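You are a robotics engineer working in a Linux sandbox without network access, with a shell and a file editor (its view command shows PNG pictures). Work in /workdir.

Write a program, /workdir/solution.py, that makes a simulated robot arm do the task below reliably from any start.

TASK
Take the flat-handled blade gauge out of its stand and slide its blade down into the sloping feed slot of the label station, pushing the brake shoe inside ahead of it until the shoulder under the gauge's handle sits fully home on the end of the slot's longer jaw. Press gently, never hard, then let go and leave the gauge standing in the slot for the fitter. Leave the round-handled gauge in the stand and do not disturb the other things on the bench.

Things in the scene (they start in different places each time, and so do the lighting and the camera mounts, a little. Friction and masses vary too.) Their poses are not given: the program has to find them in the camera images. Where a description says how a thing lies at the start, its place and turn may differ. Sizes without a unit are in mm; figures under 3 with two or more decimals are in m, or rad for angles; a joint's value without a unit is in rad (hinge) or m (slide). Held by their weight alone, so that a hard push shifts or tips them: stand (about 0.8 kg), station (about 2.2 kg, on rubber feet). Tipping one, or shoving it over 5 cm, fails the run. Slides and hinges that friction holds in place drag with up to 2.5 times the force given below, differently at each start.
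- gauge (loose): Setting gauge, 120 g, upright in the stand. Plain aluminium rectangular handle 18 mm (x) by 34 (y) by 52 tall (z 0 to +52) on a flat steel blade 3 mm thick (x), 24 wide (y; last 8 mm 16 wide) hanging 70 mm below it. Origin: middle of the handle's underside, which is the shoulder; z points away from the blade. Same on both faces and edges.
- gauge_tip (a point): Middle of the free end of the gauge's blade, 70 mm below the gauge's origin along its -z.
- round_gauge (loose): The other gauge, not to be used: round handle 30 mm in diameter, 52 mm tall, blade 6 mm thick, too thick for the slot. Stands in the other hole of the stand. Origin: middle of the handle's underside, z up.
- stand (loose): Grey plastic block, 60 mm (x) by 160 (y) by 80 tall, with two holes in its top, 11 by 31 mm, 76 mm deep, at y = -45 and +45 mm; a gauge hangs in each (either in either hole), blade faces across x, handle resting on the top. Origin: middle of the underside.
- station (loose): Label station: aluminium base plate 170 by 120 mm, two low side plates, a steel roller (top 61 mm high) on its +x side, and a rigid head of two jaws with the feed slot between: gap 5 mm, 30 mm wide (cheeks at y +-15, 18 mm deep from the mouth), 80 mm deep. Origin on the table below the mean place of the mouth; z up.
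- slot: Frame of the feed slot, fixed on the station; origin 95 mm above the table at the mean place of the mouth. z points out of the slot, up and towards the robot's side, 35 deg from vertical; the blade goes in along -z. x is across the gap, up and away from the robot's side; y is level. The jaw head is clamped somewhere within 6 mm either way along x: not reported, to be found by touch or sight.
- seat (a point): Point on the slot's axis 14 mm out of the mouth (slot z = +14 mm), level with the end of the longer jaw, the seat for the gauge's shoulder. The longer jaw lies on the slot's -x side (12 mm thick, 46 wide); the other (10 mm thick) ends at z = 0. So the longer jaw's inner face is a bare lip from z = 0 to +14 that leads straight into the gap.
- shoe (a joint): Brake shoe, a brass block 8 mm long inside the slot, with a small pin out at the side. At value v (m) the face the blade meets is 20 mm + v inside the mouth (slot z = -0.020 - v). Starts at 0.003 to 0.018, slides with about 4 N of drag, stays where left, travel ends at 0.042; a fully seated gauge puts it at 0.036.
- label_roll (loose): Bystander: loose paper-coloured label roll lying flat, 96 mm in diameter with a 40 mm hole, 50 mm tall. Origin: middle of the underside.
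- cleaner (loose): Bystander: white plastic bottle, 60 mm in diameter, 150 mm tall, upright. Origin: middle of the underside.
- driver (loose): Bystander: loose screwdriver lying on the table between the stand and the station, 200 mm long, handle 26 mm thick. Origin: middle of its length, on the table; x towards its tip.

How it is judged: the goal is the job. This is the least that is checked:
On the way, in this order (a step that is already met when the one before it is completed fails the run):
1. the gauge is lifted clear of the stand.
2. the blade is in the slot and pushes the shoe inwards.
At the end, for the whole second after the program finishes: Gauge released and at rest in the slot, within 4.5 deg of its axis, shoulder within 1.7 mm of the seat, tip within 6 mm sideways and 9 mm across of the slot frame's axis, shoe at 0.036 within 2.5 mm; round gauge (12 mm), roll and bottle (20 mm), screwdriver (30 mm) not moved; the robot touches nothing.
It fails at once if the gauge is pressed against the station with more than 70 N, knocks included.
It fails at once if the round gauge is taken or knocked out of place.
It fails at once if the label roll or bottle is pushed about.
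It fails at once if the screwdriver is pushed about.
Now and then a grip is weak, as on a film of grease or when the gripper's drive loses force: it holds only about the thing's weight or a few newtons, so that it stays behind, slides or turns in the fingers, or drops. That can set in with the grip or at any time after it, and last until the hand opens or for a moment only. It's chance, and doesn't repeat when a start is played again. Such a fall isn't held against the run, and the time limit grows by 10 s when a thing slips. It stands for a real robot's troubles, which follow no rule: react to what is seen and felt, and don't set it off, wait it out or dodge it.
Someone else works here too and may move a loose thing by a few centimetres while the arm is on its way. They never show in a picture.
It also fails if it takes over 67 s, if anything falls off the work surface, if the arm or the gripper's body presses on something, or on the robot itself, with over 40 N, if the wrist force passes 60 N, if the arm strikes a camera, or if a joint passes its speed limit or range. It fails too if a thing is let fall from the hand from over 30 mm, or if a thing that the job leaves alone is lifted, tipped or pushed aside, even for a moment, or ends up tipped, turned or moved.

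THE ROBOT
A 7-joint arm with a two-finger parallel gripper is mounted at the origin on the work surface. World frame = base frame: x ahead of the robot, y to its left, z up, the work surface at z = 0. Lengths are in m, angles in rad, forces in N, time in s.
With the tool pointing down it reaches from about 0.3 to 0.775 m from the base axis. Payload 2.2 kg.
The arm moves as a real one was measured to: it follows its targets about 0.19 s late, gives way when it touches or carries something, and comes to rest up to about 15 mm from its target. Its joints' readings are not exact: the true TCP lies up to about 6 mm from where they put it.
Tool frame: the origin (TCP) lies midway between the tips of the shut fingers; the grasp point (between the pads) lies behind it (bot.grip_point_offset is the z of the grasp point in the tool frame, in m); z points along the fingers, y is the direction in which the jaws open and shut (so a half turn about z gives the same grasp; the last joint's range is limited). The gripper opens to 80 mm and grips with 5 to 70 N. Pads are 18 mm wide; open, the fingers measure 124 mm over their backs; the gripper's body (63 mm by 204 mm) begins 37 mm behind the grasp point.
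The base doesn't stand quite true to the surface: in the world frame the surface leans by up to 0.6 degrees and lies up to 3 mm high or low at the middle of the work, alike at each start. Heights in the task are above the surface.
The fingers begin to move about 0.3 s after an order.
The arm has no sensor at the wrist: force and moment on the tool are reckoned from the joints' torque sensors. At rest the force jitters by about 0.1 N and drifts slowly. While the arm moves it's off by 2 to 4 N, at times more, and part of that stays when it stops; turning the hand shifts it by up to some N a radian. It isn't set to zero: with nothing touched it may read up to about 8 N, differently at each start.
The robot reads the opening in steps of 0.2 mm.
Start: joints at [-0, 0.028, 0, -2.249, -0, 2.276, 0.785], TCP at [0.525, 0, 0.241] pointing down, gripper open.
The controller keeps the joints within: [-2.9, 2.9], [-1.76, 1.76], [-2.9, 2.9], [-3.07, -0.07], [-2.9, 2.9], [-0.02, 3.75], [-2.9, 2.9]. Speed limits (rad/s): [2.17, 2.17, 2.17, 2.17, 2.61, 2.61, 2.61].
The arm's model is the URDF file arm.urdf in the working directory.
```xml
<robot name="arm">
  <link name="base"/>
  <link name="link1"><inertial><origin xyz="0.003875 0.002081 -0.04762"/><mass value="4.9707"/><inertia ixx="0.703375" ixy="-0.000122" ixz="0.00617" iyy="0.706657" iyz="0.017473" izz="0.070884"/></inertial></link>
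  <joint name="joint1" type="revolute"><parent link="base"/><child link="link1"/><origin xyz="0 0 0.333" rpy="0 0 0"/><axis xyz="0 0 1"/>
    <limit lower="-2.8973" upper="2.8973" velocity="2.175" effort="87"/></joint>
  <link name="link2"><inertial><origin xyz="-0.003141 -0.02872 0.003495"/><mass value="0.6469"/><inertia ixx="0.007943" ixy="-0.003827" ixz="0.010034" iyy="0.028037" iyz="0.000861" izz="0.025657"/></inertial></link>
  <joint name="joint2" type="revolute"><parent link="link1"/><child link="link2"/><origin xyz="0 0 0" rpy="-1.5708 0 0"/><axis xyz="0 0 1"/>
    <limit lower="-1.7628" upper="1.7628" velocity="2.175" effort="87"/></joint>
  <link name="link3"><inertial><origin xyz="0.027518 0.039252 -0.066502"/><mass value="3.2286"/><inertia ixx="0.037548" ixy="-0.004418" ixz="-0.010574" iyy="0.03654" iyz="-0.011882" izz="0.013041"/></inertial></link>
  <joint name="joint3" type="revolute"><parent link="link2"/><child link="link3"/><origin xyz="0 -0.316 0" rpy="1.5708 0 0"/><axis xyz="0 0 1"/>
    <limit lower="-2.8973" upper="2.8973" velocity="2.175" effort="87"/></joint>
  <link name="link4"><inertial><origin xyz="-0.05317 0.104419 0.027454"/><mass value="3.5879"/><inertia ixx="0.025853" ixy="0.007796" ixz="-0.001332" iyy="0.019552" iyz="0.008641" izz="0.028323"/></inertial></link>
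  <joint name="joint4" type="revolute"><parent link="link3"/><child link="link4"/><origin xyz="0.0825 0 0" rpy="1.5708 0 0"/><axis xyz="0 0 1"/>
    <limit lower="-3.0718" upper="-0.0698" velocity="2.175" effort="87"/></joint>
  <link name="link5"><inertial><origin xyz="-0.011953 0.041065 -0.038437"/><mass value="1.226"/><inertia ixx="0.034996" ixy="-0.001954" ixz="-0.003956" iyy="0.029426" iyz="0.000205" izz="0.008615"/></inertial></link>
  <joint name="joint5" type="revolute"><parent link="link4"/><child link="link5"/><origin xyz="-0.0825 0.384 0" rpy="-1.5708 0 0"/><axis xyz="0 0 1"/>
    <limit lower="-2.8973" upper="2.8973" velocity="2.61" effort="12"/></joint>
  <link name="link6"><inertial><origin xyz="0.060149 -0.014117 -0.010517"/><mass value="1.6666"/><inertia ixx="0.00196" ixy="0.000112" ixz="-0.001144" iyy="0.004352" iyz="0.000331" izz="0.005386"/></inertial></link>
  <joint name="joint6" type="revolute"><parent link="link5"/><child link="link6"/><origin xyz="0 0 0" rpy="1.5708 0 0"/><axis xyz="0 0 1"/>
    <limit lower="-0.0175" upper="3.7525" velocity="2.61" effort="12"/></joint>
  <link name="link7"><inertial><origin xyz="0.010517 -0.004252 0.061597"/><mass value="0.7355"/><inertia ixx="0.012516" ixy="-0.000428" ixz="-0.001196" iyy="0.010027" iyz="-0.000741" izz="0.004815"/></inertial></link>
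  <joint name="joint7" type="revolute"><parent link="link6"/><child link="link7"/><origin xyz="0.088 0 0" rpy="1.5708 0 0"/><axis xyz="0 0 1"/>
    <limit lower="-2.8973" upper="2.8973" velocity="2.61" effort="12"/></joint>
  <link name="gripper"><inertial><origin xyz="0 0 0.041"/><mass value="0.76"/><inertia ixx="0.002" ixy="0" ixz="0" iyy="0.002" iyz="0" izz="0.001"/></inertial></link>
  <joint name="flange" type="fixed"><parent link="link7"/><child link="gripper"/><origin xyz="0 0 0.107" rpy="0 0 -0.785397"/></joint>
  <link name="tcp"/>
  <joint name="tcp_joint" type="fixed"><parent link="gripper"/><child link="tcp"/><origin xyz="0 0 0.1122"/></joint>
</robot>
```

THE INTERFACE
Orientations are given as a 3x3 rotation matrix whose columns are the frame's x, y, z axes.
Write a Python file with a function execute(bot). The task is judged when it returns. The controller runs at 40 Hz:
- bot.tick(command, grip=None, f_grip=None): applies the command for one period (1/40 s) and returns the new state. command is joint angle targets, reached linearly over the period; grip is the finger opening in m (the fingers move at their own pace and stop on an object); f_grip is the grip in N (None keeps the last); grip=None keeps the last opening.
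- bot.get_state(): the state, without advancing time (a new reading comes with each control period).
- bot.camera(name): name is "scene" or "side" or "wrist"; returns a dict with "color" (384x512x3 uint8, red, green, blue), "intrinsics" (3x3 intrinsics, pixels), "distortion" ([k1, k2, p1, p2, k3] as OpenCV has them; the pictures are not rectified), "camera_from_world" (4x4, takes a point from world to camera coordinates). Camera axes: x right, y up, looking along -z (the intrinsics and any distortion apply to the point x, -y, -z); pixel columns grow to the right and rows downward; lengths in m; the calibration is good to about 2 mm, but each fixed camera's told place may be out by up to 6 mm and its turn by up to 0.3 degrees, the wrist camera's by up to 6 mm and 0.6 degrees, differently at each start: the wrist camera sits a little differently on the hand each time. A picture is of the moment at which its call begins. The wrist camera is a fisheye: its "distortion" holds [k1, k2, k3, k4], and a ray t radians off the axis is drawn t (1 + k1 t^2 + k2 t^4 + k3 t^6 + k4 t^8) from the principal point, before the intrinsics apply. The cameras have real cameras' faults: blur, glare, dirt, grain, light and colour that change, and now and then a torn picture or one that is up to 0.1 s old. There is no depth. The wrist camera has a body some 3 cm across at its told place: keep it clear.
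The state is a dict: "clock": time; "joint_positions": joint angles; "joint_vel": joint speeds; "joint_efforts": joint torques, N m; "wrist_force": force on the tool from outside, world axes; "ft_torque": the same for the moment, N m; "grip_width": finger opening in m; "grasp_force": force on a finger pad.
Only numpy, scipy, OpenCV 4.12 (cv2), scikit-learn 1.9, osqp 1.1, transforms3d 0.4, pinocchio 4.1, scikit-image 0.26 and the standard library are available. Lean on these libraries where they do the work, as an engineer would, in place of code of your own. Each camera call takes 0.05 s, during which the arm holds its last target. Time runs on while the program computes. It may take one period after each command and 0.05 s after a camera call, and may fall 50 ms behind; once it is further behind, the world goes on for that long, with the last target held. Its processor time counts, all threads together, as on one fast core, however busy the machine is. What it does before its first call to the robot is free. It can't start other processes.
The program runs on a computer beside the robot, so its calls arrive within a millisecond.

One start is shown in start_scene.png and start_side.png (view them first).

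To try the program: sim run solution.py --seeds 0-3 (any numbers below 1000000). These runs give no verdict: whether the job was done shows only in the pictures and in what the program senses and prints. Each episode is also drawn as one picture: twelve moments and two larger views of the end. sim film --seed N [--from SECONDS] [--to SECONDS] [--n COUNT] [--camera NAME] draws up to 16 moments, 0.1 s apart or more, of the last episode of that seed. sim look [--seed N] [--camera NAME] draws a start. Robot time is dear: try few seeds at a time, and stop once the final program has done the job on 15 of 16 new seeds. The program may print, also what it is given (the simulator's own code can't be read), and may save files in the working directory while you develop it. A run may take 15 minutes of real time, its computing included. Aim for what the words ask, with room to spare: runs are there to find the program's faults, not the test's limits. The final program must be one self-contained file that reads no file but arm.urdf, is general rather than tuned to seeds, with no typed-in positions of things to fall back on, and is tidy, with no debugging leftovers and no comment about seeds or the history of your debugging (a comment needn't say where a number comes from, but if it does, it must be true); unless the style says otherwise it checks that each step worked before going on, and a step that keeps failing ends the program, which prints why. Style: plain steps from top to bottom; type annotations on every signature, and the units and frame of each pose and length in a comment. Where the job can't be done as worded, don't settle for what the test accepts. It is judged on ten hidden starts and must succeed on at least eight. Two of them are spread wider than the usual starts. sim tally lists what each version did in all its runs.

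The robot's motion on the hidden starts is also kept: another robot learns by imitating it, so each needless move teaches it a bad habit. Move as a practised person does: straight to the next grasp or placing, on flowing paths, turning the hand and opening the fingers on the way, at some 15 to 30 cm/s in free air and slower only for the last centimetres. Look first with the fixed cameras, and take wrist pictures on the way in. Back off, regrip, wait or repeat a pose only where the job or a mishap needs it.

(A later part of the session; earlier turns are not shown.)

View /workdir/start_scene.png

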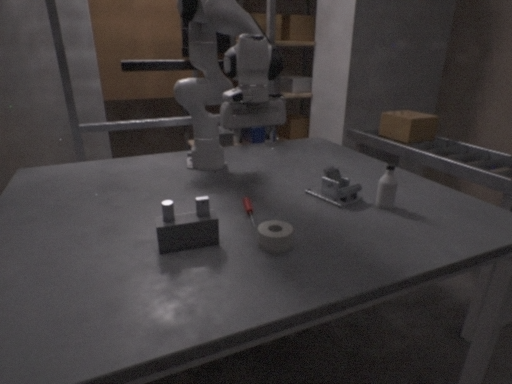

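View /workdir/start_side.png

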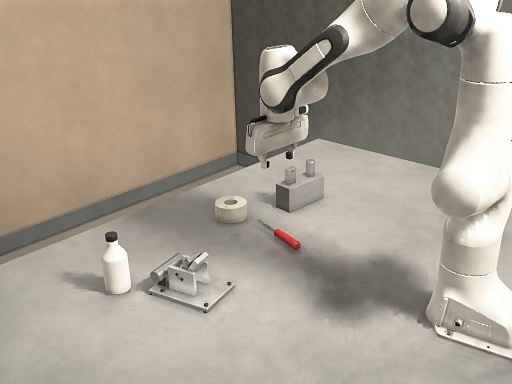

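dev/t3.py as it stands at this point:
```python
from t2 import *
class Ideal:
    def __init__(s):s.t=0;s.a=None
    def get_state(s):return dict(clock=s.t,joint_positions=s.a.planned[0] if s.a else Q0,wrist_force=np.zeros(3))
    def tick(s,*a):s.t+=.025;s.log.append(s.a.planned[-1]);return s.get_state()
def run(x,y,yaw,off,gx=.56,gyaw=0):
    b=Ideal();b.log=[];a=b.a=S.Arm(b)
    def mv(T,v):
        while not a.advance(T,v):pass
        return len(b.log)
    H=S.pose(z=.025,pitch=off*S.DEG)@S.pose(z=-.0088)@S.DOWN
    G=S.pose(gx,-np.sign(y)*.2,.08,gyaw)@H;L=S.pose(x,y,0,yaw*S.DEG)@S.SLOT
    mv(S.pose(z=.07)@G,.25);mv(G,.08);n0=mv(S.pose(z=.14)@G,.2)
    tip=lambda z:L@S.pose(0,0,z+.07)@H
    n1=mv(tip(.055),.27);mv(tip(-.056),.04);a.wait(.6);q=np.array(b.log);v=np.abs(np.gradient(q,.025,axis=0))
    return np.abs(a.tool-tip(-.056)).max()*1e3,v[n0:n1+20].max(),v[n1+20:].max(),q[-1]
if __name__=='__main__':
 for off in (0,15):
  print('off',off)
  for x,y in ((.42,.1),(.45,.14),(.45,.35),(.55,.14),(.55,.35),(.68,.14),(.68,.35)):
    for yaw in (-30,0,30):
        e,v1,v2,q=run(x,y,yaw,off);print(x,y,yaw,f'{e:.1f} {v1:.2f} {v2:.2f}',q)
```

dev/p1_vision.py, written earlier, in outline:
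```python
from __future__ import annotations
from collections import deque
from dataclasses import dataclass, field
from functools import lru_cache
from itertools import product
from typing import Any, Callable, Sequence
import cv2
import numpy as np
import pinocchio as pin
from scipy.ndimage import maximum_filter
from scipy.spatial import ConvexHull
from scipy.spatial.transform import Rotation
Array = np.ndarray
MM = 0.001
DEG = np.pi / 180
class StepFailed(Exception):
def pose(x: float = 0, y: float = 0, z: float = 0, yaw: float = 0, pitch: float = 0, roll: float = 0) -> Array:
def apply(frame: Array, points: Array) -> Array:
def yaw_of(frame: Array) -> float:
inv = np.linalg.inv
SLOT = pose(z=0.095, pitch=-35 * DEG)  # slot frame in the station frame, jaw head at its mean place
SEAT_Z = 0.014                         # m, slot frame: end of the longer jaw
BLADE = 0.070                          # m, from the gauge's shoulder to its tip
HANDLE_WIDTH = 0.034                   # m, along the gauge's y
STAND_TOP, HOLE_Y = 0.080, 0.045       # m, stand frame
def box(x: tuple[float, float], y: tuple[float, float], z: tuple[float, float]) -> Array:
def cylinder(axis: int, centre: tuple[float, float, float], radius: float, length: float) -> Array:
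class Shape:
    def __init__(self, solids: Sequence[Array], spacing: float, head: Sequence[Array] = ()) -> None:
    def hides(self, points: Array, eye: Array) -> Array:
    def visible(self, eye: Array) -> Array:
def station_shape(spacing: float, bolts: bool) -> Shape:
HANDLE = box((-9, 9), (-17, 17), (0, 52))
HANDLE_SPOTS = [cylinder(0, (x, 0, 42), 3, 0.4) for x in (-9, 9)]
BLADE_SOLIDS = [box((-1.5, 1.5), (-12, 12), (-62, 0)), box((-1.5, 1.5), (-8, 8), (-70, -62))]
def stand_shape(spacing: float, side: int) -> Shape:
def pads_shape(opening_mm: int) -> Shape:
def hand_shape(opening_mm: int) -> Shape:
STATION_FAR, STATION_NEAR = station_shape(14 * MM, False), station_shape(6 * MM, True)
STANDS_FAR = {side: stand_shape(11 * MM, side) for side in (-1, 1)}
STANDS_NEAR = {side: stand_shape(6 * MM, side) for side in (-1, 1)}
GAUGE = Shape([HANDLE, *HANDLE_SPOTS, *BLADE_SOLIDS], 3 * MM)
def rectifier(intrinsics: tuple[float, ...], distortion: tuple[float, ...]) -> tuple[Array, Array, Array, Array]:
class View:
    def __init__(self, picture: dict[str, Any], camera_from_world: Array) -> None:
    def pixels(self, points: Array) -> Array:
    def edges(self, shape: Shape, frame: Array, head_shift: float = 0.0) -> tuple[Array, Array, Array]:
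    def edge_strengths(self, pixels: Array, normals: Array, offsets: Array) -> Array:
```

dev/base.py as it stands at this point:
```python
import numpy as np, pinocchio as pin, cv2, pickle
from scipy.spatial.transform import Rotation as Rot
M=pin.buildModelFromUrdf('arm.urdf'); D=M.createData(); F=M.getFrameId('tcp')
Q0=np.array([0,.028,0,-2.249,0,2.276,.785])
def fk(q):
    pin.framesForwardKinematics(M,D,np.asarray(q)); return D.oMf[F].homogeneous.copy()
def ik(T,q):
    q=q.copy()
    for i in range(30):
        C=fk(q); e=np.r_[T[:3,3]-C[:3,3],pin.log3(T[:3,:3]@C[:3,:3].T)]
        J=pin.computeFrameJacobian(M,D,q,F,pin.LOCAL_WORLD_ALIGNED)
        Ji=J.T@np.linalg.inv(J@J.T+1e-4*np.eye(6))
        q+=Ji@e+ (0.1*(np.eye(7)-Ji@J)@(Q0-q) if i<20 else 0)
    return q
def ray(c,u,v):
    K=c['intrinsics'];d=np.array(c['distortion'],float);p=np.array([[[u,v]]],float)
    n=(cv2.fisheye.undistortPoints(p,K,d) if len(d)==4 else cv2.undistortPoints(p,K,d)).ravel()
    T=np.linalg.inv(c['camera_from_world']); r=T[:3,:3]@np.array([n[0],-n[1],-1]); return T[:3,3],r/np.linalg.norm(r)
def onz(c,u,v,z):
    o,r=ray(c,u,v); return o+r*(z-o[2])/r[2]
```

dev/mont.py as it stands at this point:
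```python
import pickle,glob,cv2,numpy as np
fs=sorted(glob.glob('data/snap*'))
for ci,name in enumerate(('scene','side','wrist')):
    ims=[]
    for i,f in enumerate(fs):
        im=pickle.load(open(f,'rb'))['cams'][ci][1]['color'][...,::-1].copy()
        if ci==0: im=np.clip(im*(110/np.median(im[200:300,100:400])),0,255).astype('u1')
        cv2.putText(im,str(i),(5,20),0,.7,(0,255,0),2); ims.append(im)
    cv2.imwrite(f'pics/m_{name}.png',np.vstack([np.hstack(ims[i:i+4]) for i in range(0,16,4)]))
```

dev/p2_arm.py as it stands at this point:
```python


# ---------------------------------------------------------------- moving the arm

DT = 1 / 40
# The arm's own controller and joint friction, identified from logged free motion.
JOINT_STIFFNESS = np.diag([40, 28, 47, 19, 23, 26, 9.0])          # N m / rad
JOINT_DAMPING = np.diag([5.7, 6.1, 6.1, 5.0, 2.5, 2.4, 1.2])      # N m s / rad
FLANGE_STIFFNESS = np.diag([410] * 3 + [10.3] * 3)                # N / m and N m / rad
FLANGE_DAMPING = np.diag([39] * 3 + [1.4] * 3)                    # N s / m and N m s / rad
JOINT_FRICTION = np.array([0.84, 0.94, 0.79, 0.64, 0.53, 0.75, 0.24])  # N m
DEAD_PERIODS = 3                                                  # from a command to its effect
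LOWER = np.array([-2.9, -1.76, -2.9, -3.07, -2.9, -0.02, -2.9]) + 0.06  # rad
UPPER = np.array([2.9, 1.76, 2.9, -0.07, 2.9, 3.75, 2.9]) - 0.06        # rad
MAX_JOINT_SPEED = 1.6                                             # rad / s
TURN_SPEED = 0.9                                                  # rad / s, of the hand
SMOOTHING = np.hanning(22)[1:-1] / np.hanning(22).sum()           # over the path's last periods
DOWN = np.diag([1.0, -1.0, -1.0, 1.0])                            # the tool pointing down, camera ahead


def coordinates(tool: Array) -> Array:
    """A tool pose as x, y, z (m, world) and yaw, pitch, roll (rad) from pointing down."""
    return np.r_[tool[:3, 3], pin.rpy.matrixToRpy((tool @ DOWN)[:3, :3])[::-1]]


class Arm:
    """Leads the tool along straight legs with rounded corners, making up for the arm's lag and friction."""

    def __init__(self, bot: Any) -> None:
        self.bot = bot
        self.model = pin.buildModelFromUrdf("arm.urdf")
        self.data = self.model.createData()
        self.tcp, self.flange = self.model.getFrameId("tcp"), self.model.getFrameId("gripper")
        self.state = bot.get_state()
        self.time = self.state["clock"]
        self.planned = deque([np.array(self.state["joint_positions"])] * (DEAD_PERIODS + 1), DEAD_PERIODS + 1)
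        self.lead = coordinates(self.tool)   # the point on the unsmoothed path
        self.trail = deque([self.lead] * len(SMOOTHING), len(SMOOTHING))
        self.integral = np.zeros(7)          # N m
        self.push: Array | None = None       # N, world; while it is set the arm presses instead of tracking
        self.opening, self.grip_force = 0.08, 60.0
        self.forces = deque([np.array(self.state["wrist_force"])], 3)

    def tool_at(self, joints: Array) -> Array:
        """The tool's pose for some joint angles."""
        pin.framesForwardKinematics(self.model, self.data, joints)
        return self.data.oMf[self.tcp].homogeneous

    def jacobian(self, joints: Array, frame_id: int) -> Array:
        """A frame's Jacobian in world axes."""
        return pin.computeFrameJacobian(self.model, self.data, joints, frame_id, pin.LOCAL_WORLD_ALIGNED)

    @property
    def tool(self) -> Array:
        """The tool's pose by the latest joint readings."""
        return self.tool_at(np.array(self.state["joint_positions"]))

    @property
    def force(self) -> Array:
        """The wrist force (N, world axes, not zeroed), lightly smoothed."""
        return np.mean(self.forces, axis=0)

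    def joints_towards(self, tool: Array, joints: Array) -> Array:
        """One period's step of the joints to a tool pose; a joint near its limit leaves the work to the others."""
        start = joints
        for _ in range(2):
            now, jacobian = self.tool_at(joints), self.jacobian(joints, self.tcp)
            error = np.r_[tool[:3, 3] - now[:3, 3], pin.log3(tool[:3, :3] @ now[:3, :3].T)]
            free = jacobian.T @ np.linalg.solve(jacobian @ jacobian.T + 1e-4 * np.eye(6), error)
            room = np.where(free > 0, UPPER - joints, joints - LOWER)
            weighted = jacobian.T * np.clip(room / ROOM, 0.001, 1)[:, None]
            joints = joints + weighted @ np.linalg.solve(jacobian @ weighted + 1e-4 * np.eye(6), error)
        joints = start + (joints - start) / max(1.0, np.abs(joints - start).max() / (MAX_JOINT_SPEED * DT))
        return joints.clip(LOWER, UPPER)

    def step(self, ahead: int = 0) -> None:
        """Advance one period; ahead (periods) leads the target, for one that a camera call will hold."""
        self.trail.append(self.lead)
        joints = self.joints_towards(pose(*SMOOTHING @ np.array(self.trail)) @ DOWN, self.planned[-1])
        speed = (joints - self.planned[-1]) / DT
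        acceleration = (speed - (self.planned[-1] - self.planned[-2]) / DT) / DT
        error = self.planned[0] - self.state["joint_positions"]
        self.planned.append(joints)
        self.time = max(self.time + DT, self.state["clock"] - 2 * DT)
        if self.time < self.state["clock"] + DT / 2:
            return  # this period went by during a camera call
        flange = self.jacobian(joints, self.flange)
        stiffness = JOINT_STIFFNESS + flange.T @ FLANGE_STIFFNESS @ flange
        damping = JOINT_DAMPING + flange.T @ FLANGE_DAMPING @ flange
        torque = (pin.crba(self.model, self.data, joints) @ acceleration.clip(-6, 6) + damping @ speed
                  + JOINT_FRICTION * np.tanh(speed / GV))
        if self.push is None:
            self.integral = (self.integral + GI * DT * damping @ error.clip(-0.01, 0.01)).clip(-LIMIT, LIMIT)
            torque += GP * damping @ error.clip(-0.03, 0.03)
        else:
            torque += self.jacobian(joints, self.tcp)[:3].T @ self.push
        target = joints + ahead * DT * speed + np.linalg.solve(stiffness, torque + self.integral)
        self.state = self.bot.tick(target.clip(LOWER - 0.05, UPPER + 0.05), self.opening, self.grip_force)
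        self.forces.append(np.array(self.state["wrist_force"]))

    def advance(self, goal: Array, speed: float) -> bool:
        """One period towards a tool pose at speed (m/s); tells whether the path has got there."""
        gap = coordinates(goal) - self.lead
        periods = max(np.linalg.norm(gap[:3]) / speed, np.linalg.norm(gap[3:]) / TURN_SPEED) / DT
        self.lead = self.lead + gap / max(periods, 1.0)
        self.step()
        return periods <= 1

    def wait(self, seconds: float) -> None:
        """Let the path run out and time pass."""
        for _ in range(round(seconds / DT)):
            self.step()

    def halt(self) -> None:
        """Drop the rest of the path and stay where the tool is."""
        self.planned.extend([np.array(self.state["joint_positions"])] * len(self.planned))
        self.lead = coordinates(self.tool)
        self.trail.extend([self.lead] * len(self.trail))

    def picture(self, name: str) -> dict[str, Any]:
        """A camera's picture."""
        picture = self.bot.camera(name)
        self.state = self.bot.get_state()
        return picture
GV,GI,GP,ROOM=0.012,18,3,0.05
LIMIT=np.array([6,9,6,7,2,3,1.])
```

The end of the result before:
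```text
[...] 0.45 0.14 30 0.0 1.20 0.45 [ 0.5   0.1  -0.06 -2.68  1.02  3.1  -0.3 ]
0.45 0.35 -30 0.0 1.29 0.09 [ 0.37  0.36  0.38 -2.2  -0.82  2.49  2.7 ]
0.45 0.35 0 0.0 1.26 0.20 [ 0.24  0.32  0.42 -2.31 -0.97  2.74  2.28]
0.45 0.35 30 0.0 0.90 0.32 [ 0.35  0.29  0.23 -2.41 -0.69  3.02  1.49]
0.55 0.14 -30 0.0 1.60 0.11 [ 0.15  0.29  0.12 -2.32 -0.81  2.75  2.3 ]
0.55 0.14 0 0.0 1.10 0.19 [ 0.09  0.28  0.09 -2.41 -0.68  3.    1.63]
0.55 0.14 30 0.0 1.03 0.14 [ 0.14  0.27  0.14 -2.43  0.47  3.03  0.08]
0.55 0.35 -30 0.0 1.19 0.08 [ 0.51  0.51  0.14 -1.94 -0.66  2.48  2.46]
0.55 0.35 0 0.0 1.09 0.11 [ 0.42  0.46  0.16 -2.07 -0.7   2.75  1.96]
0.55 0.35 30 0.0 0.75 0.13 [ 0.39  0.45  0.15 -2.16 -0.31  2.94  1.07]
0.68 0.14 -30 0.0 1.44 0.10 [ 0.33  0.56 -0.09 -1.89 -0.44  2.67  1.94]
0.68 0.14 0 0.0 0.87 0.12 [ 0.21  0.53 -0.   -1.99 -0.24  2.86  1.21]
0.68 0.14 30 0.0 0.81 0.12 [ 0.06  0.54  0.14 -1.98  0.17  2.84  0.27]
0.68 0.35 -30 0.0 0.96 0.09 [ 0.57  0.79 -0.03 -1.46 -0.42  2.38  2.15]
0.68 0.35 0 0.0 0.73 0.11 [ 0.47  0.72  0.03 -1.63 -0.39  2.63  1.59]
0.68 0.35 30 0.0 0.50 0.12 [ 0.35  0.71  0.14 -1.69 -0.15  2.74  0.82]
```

```bash
cd /workdir; sed -i 's/weighted = jacobian.T \* np.clip(room \/ ROOM, 0.001, 1)/weighted = jacobian.T * (EASE * np.clip(room \/ ROOM, 0.001, 1))/' dev/p2_arm.py; echo "EASE=np.ones(7)" >> dev/p2_arm.py; cat > dev/t4.py <<'E'
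from t3 import *
r=np.random.default_rng(0);C=[(r.uniform(.43,.68),r.uniform(.11,.36),r.uniform(-28,28),r.uniform(.44,.69),r.uniform(-.4,.4)) for _ in range(50)]
for off in (15,20,25):
  for E in ([1]*7,[1,1,.3,1,1,1,1],[.5,1,.15,1,1,1,1]):
    S.EASE=np.array(E);S.ROOM=.15;o=[run(x,y,w,off,gx,gw) for x,y,w,gx,gw in C];v=np.array([a[:3] for a in o]);q=np.array([a[3] for a in o])
    print(off,E,np.percentile(v[:,1],[50,90,100]),np.percentile(v[:,2],[50,90,100]),v[:,0].max(),np.abs(q).max(0))
E
python3 dev/t4.py; python3 - <<'E'
import sys;sys.path.insert(0,'dev')
import p1_vision as S,glob;from base import *
B=S.Shape([S.cylinder(2,(0,0,50),30,100),S.cylinder(2,(0,0,143),14,14)],.008)
for k,f in enumerate(sorted(glob.glob('data/snap*'))):
    c=[x[1] for x in pickle.load(open(f,'rb'))['cams']];vs=[S.View(p,p['camera_from_world']) for p in c[:2]]
    fs=[S.fit_from_afar(B,vs,T) for T in S.search(B,vs,[S.pose(.6,.1)],S.grid((.3,.55,0),.01),1.5,6)];b=max(fs,key=lambda f:f.score);print(k,b.frame[:2,3].round(3),round(b.score,2))
E
```

```text
15 [1, 1, 1, 1, 1, 1, 1] [1.19 1.55 1.6 ] [0.13 0.3  1.6 ] 1.708633234898116e-10 [0.64 0.74 0.77 2.68 1.23 3.15 2.55]
15 [1, 1, 0.3, 1, 1, 1, 1] [1.16 1.58 1.6 ] [0.13 0.19 1.01] 6.535882945968297e-10 [0.59 0.74 0.3  2.7  1.1  3.15 2.51]
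15 [0.5, 1, 0.15, 1, 1, 1, 1] [1.17 1.58 1.6 ] [0.13 0.18 0.76] 7.563394355258879e-10 [0.54 0.74 0.17 2.71 1.06 3.15 2.5 ]
20 [1, 1, 1, 1, 1, 1, 1] [1.15 1.6  1.6 ] [0.12 0.16 0.5 ] 1.4460654895742664e-11 [0.58 0.75 0.42 2.75 0.74 3.05 2.32]
20 [1, 1, 0.3, 1, 1, 1, 1] [1.15 1.6  1.6 ] [0.12 0.15 0.31] 1.5543122344752192e-12 [0.57 0.75 0.19 2.76 0.68 3.06 2.28]
20 [0.5, 1, 0.15, 1, 1, 1, 1] [1.15 1.6  1.6 ] [0.12 0.15 0.26] 1.3322676295501878e-12 [0.53 0.75 0.15 2.76 0.67 3.06 2.27]
25 [1, 1, 1, 1, 1, 1, 1] [1.13 1.6  1.6 ] [0.12 0.15 0.85] 318.19598543710737 [0.56 1.59 1.67 2.72 1.57 2.93 2.08]
25 [1, 1, 0.3, 1, 1, 1, 1] [1.11 1.6  1.6 ] [0.12 0.14 1.44] 306.33944059170295 [0.56 1.69 0.72 2.72 0.7  2.93 2.05]
25 [0.5, 1, 0.15, 1, 1, 1, 1] [1.12 1.6  1.6 ] [0.12 0.14 0.52] 364.09053071393924 [0.58 1.7  0.3  2.72 0.42 2.93 2.05]
0 [0.69  0.374] 0.37
1 [0.638 0.43 ] 0.32
2 [0.692 0.39 ] 0.41
3 [0.709 0.417] 0.43
4 [0.711 0.398] 0.38
5 [0.716 0.38 ] 0.31
6 [0.703 0.431] 0.43
7 [0.631 0.449] 0.42
8 [0.719 0.408] 0.42
9 [0.705 0.402] 0.39
10 [0.651 0.4  ] 0.41
11 [0.725 0.444] 0.33
12 [0.667 0.373] 0.4
13 [0.694 0.388] 0.36
14 [0.715 0.452] 0.42
15 [0.669 0.439] 0.31
```

View /workdir/pics/z.png

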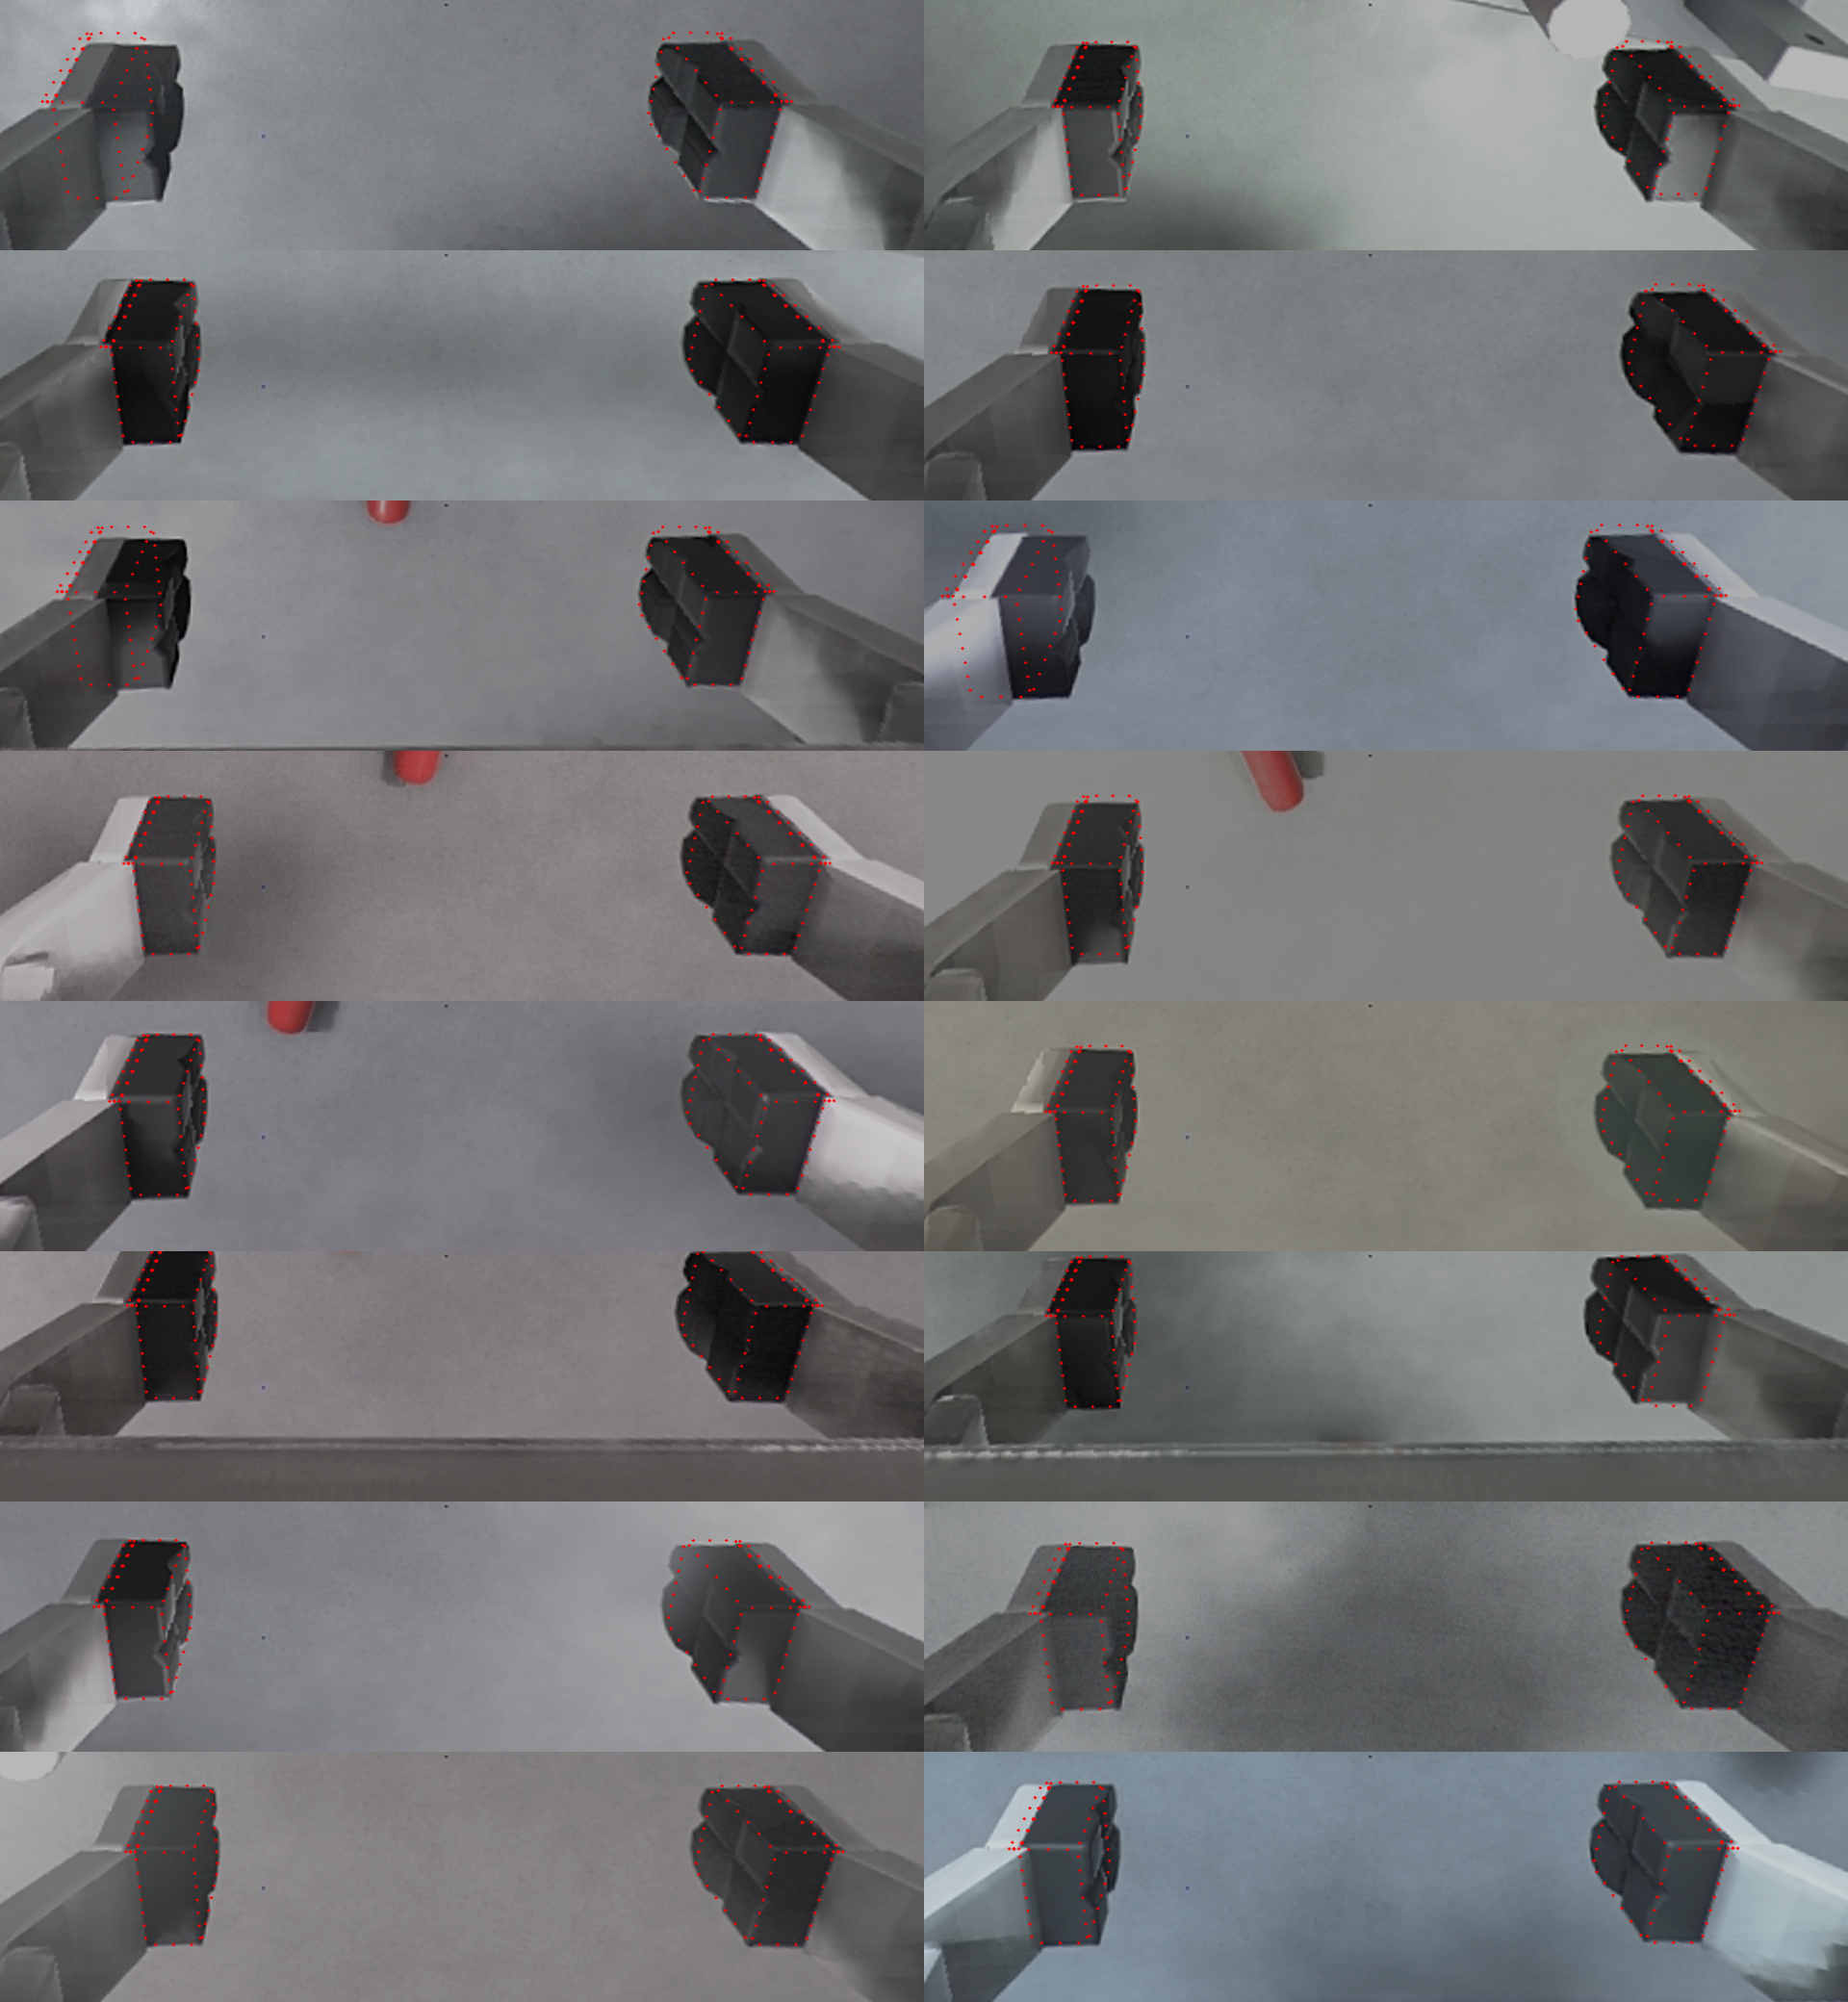

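```bash
cd /workdir; python3 - <<'E'
import sys;sys.path.insert(0,'dev')
from base import *
np.set_printoptions(precision=1,suppress=True)
log,pics=pickle.load(open('data/explore.pkl','rb'))
O=[(0,-1,120,270,0,0,dict(a=(248,114),b=(394,121),c=(200,254),d=(362,262),e=(390,462),f=(263,455),g=(221,261),h=(180,113),i=(126,250),k=(183,548))),
(3,-1,270,270,550,0,dict(a=(667,119),c=(692,262),g=(720,265),f=(700,463),b=(812,117),d=(854,255),e=(826,449),h=(598,122),i=(607,268),j=(566,468))),
(3,1,270,270,550,0,dict(a=(944,108),c=(1003,243),g=(984,248),f=(941,441),h=(1015,100),i=(1080,240))),
(0,1,400,270,1100,0,dict(a=(1351,57),b=(1232,76),c=(1446,167),d=(1338,186),e=(1270,379),f=(1364,358),h=(1408,50),i=(1492,165))),
(2,-1,200,270,0,550,dict(a=(205,673),b=(353,675),c=(197,818),d=(363,818),e=(356,1014),f=(229,1019),h=(128,675),i=(117,818),j=(22,1003))),
(2,1,350,270,550,550,dict(a=(777,640),b=(642,655),c=(852,763),d=(720,781),e=(668,976),f=(779,960),h=(833,630),i=(922,757)))]
from scipy.optimize import least_squares
N='abcdefghijk'
def res(p):
    P=p[3:].reshape(-1,3);r=[P[10,0]-P[5,0]+.7]
    for i,sd,x0,y0,ox,oy,d in O:
        s,c=pics[i];T=c['camera_from_world']@fk(s['joint_positions']);w=(s['grip_width']-.0004)*500
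        for k,(X,Y) in d.items():
            q=P[N.index(k)];q=Rot.from_rotvec([p[2]*.01,0,p[1]*.01]).apply([q[0],sd*(q[1]+w),q[2]])+[0,p[0],0]
            Xc=(T@np.r_[q*1e-3,1])[:3]*[1,-1,-1]
            r+=list(cv2.fisheye.projectPoints(Xc.reshape(1,1,3),np.zeros(3),np.zeros(3),c['intrinsics'],np.array(c['distortion'],float))[0].ravel()-[x0+(X-ox+.5)/5-.5,y0+(Y-oy+.5)/5-.5])
    return np.array(r)
o=least_squares(res,np.zeros(36));print(np.abs(o.fun).mean(),o.x[:3])
for k,p in zip(N,o.x[3:].reshape(-1,3)):print(k,p+[3.2,0,1.8])
E
```

```text
0.28316007864889237 [2.7 0.1 1.3]
a [ 8.   9.3 -2.6]
b [ 7.  -0.3 -1.6]
c [  8.    9.4 -16.7]
d [  8.2  -0.1 -17. ]
e [ -8.2  -0.2 -17.8]
f [ -8.1   7.8 -18.1]
g [  8.3   7.9 -17.5]
h [ 8.3 13.9 -3.1]
i [  7.7  14.2 -16.6]
j [  9.4  17.5 -33.3]
k [ -8.8  11.5 -26.1]
```

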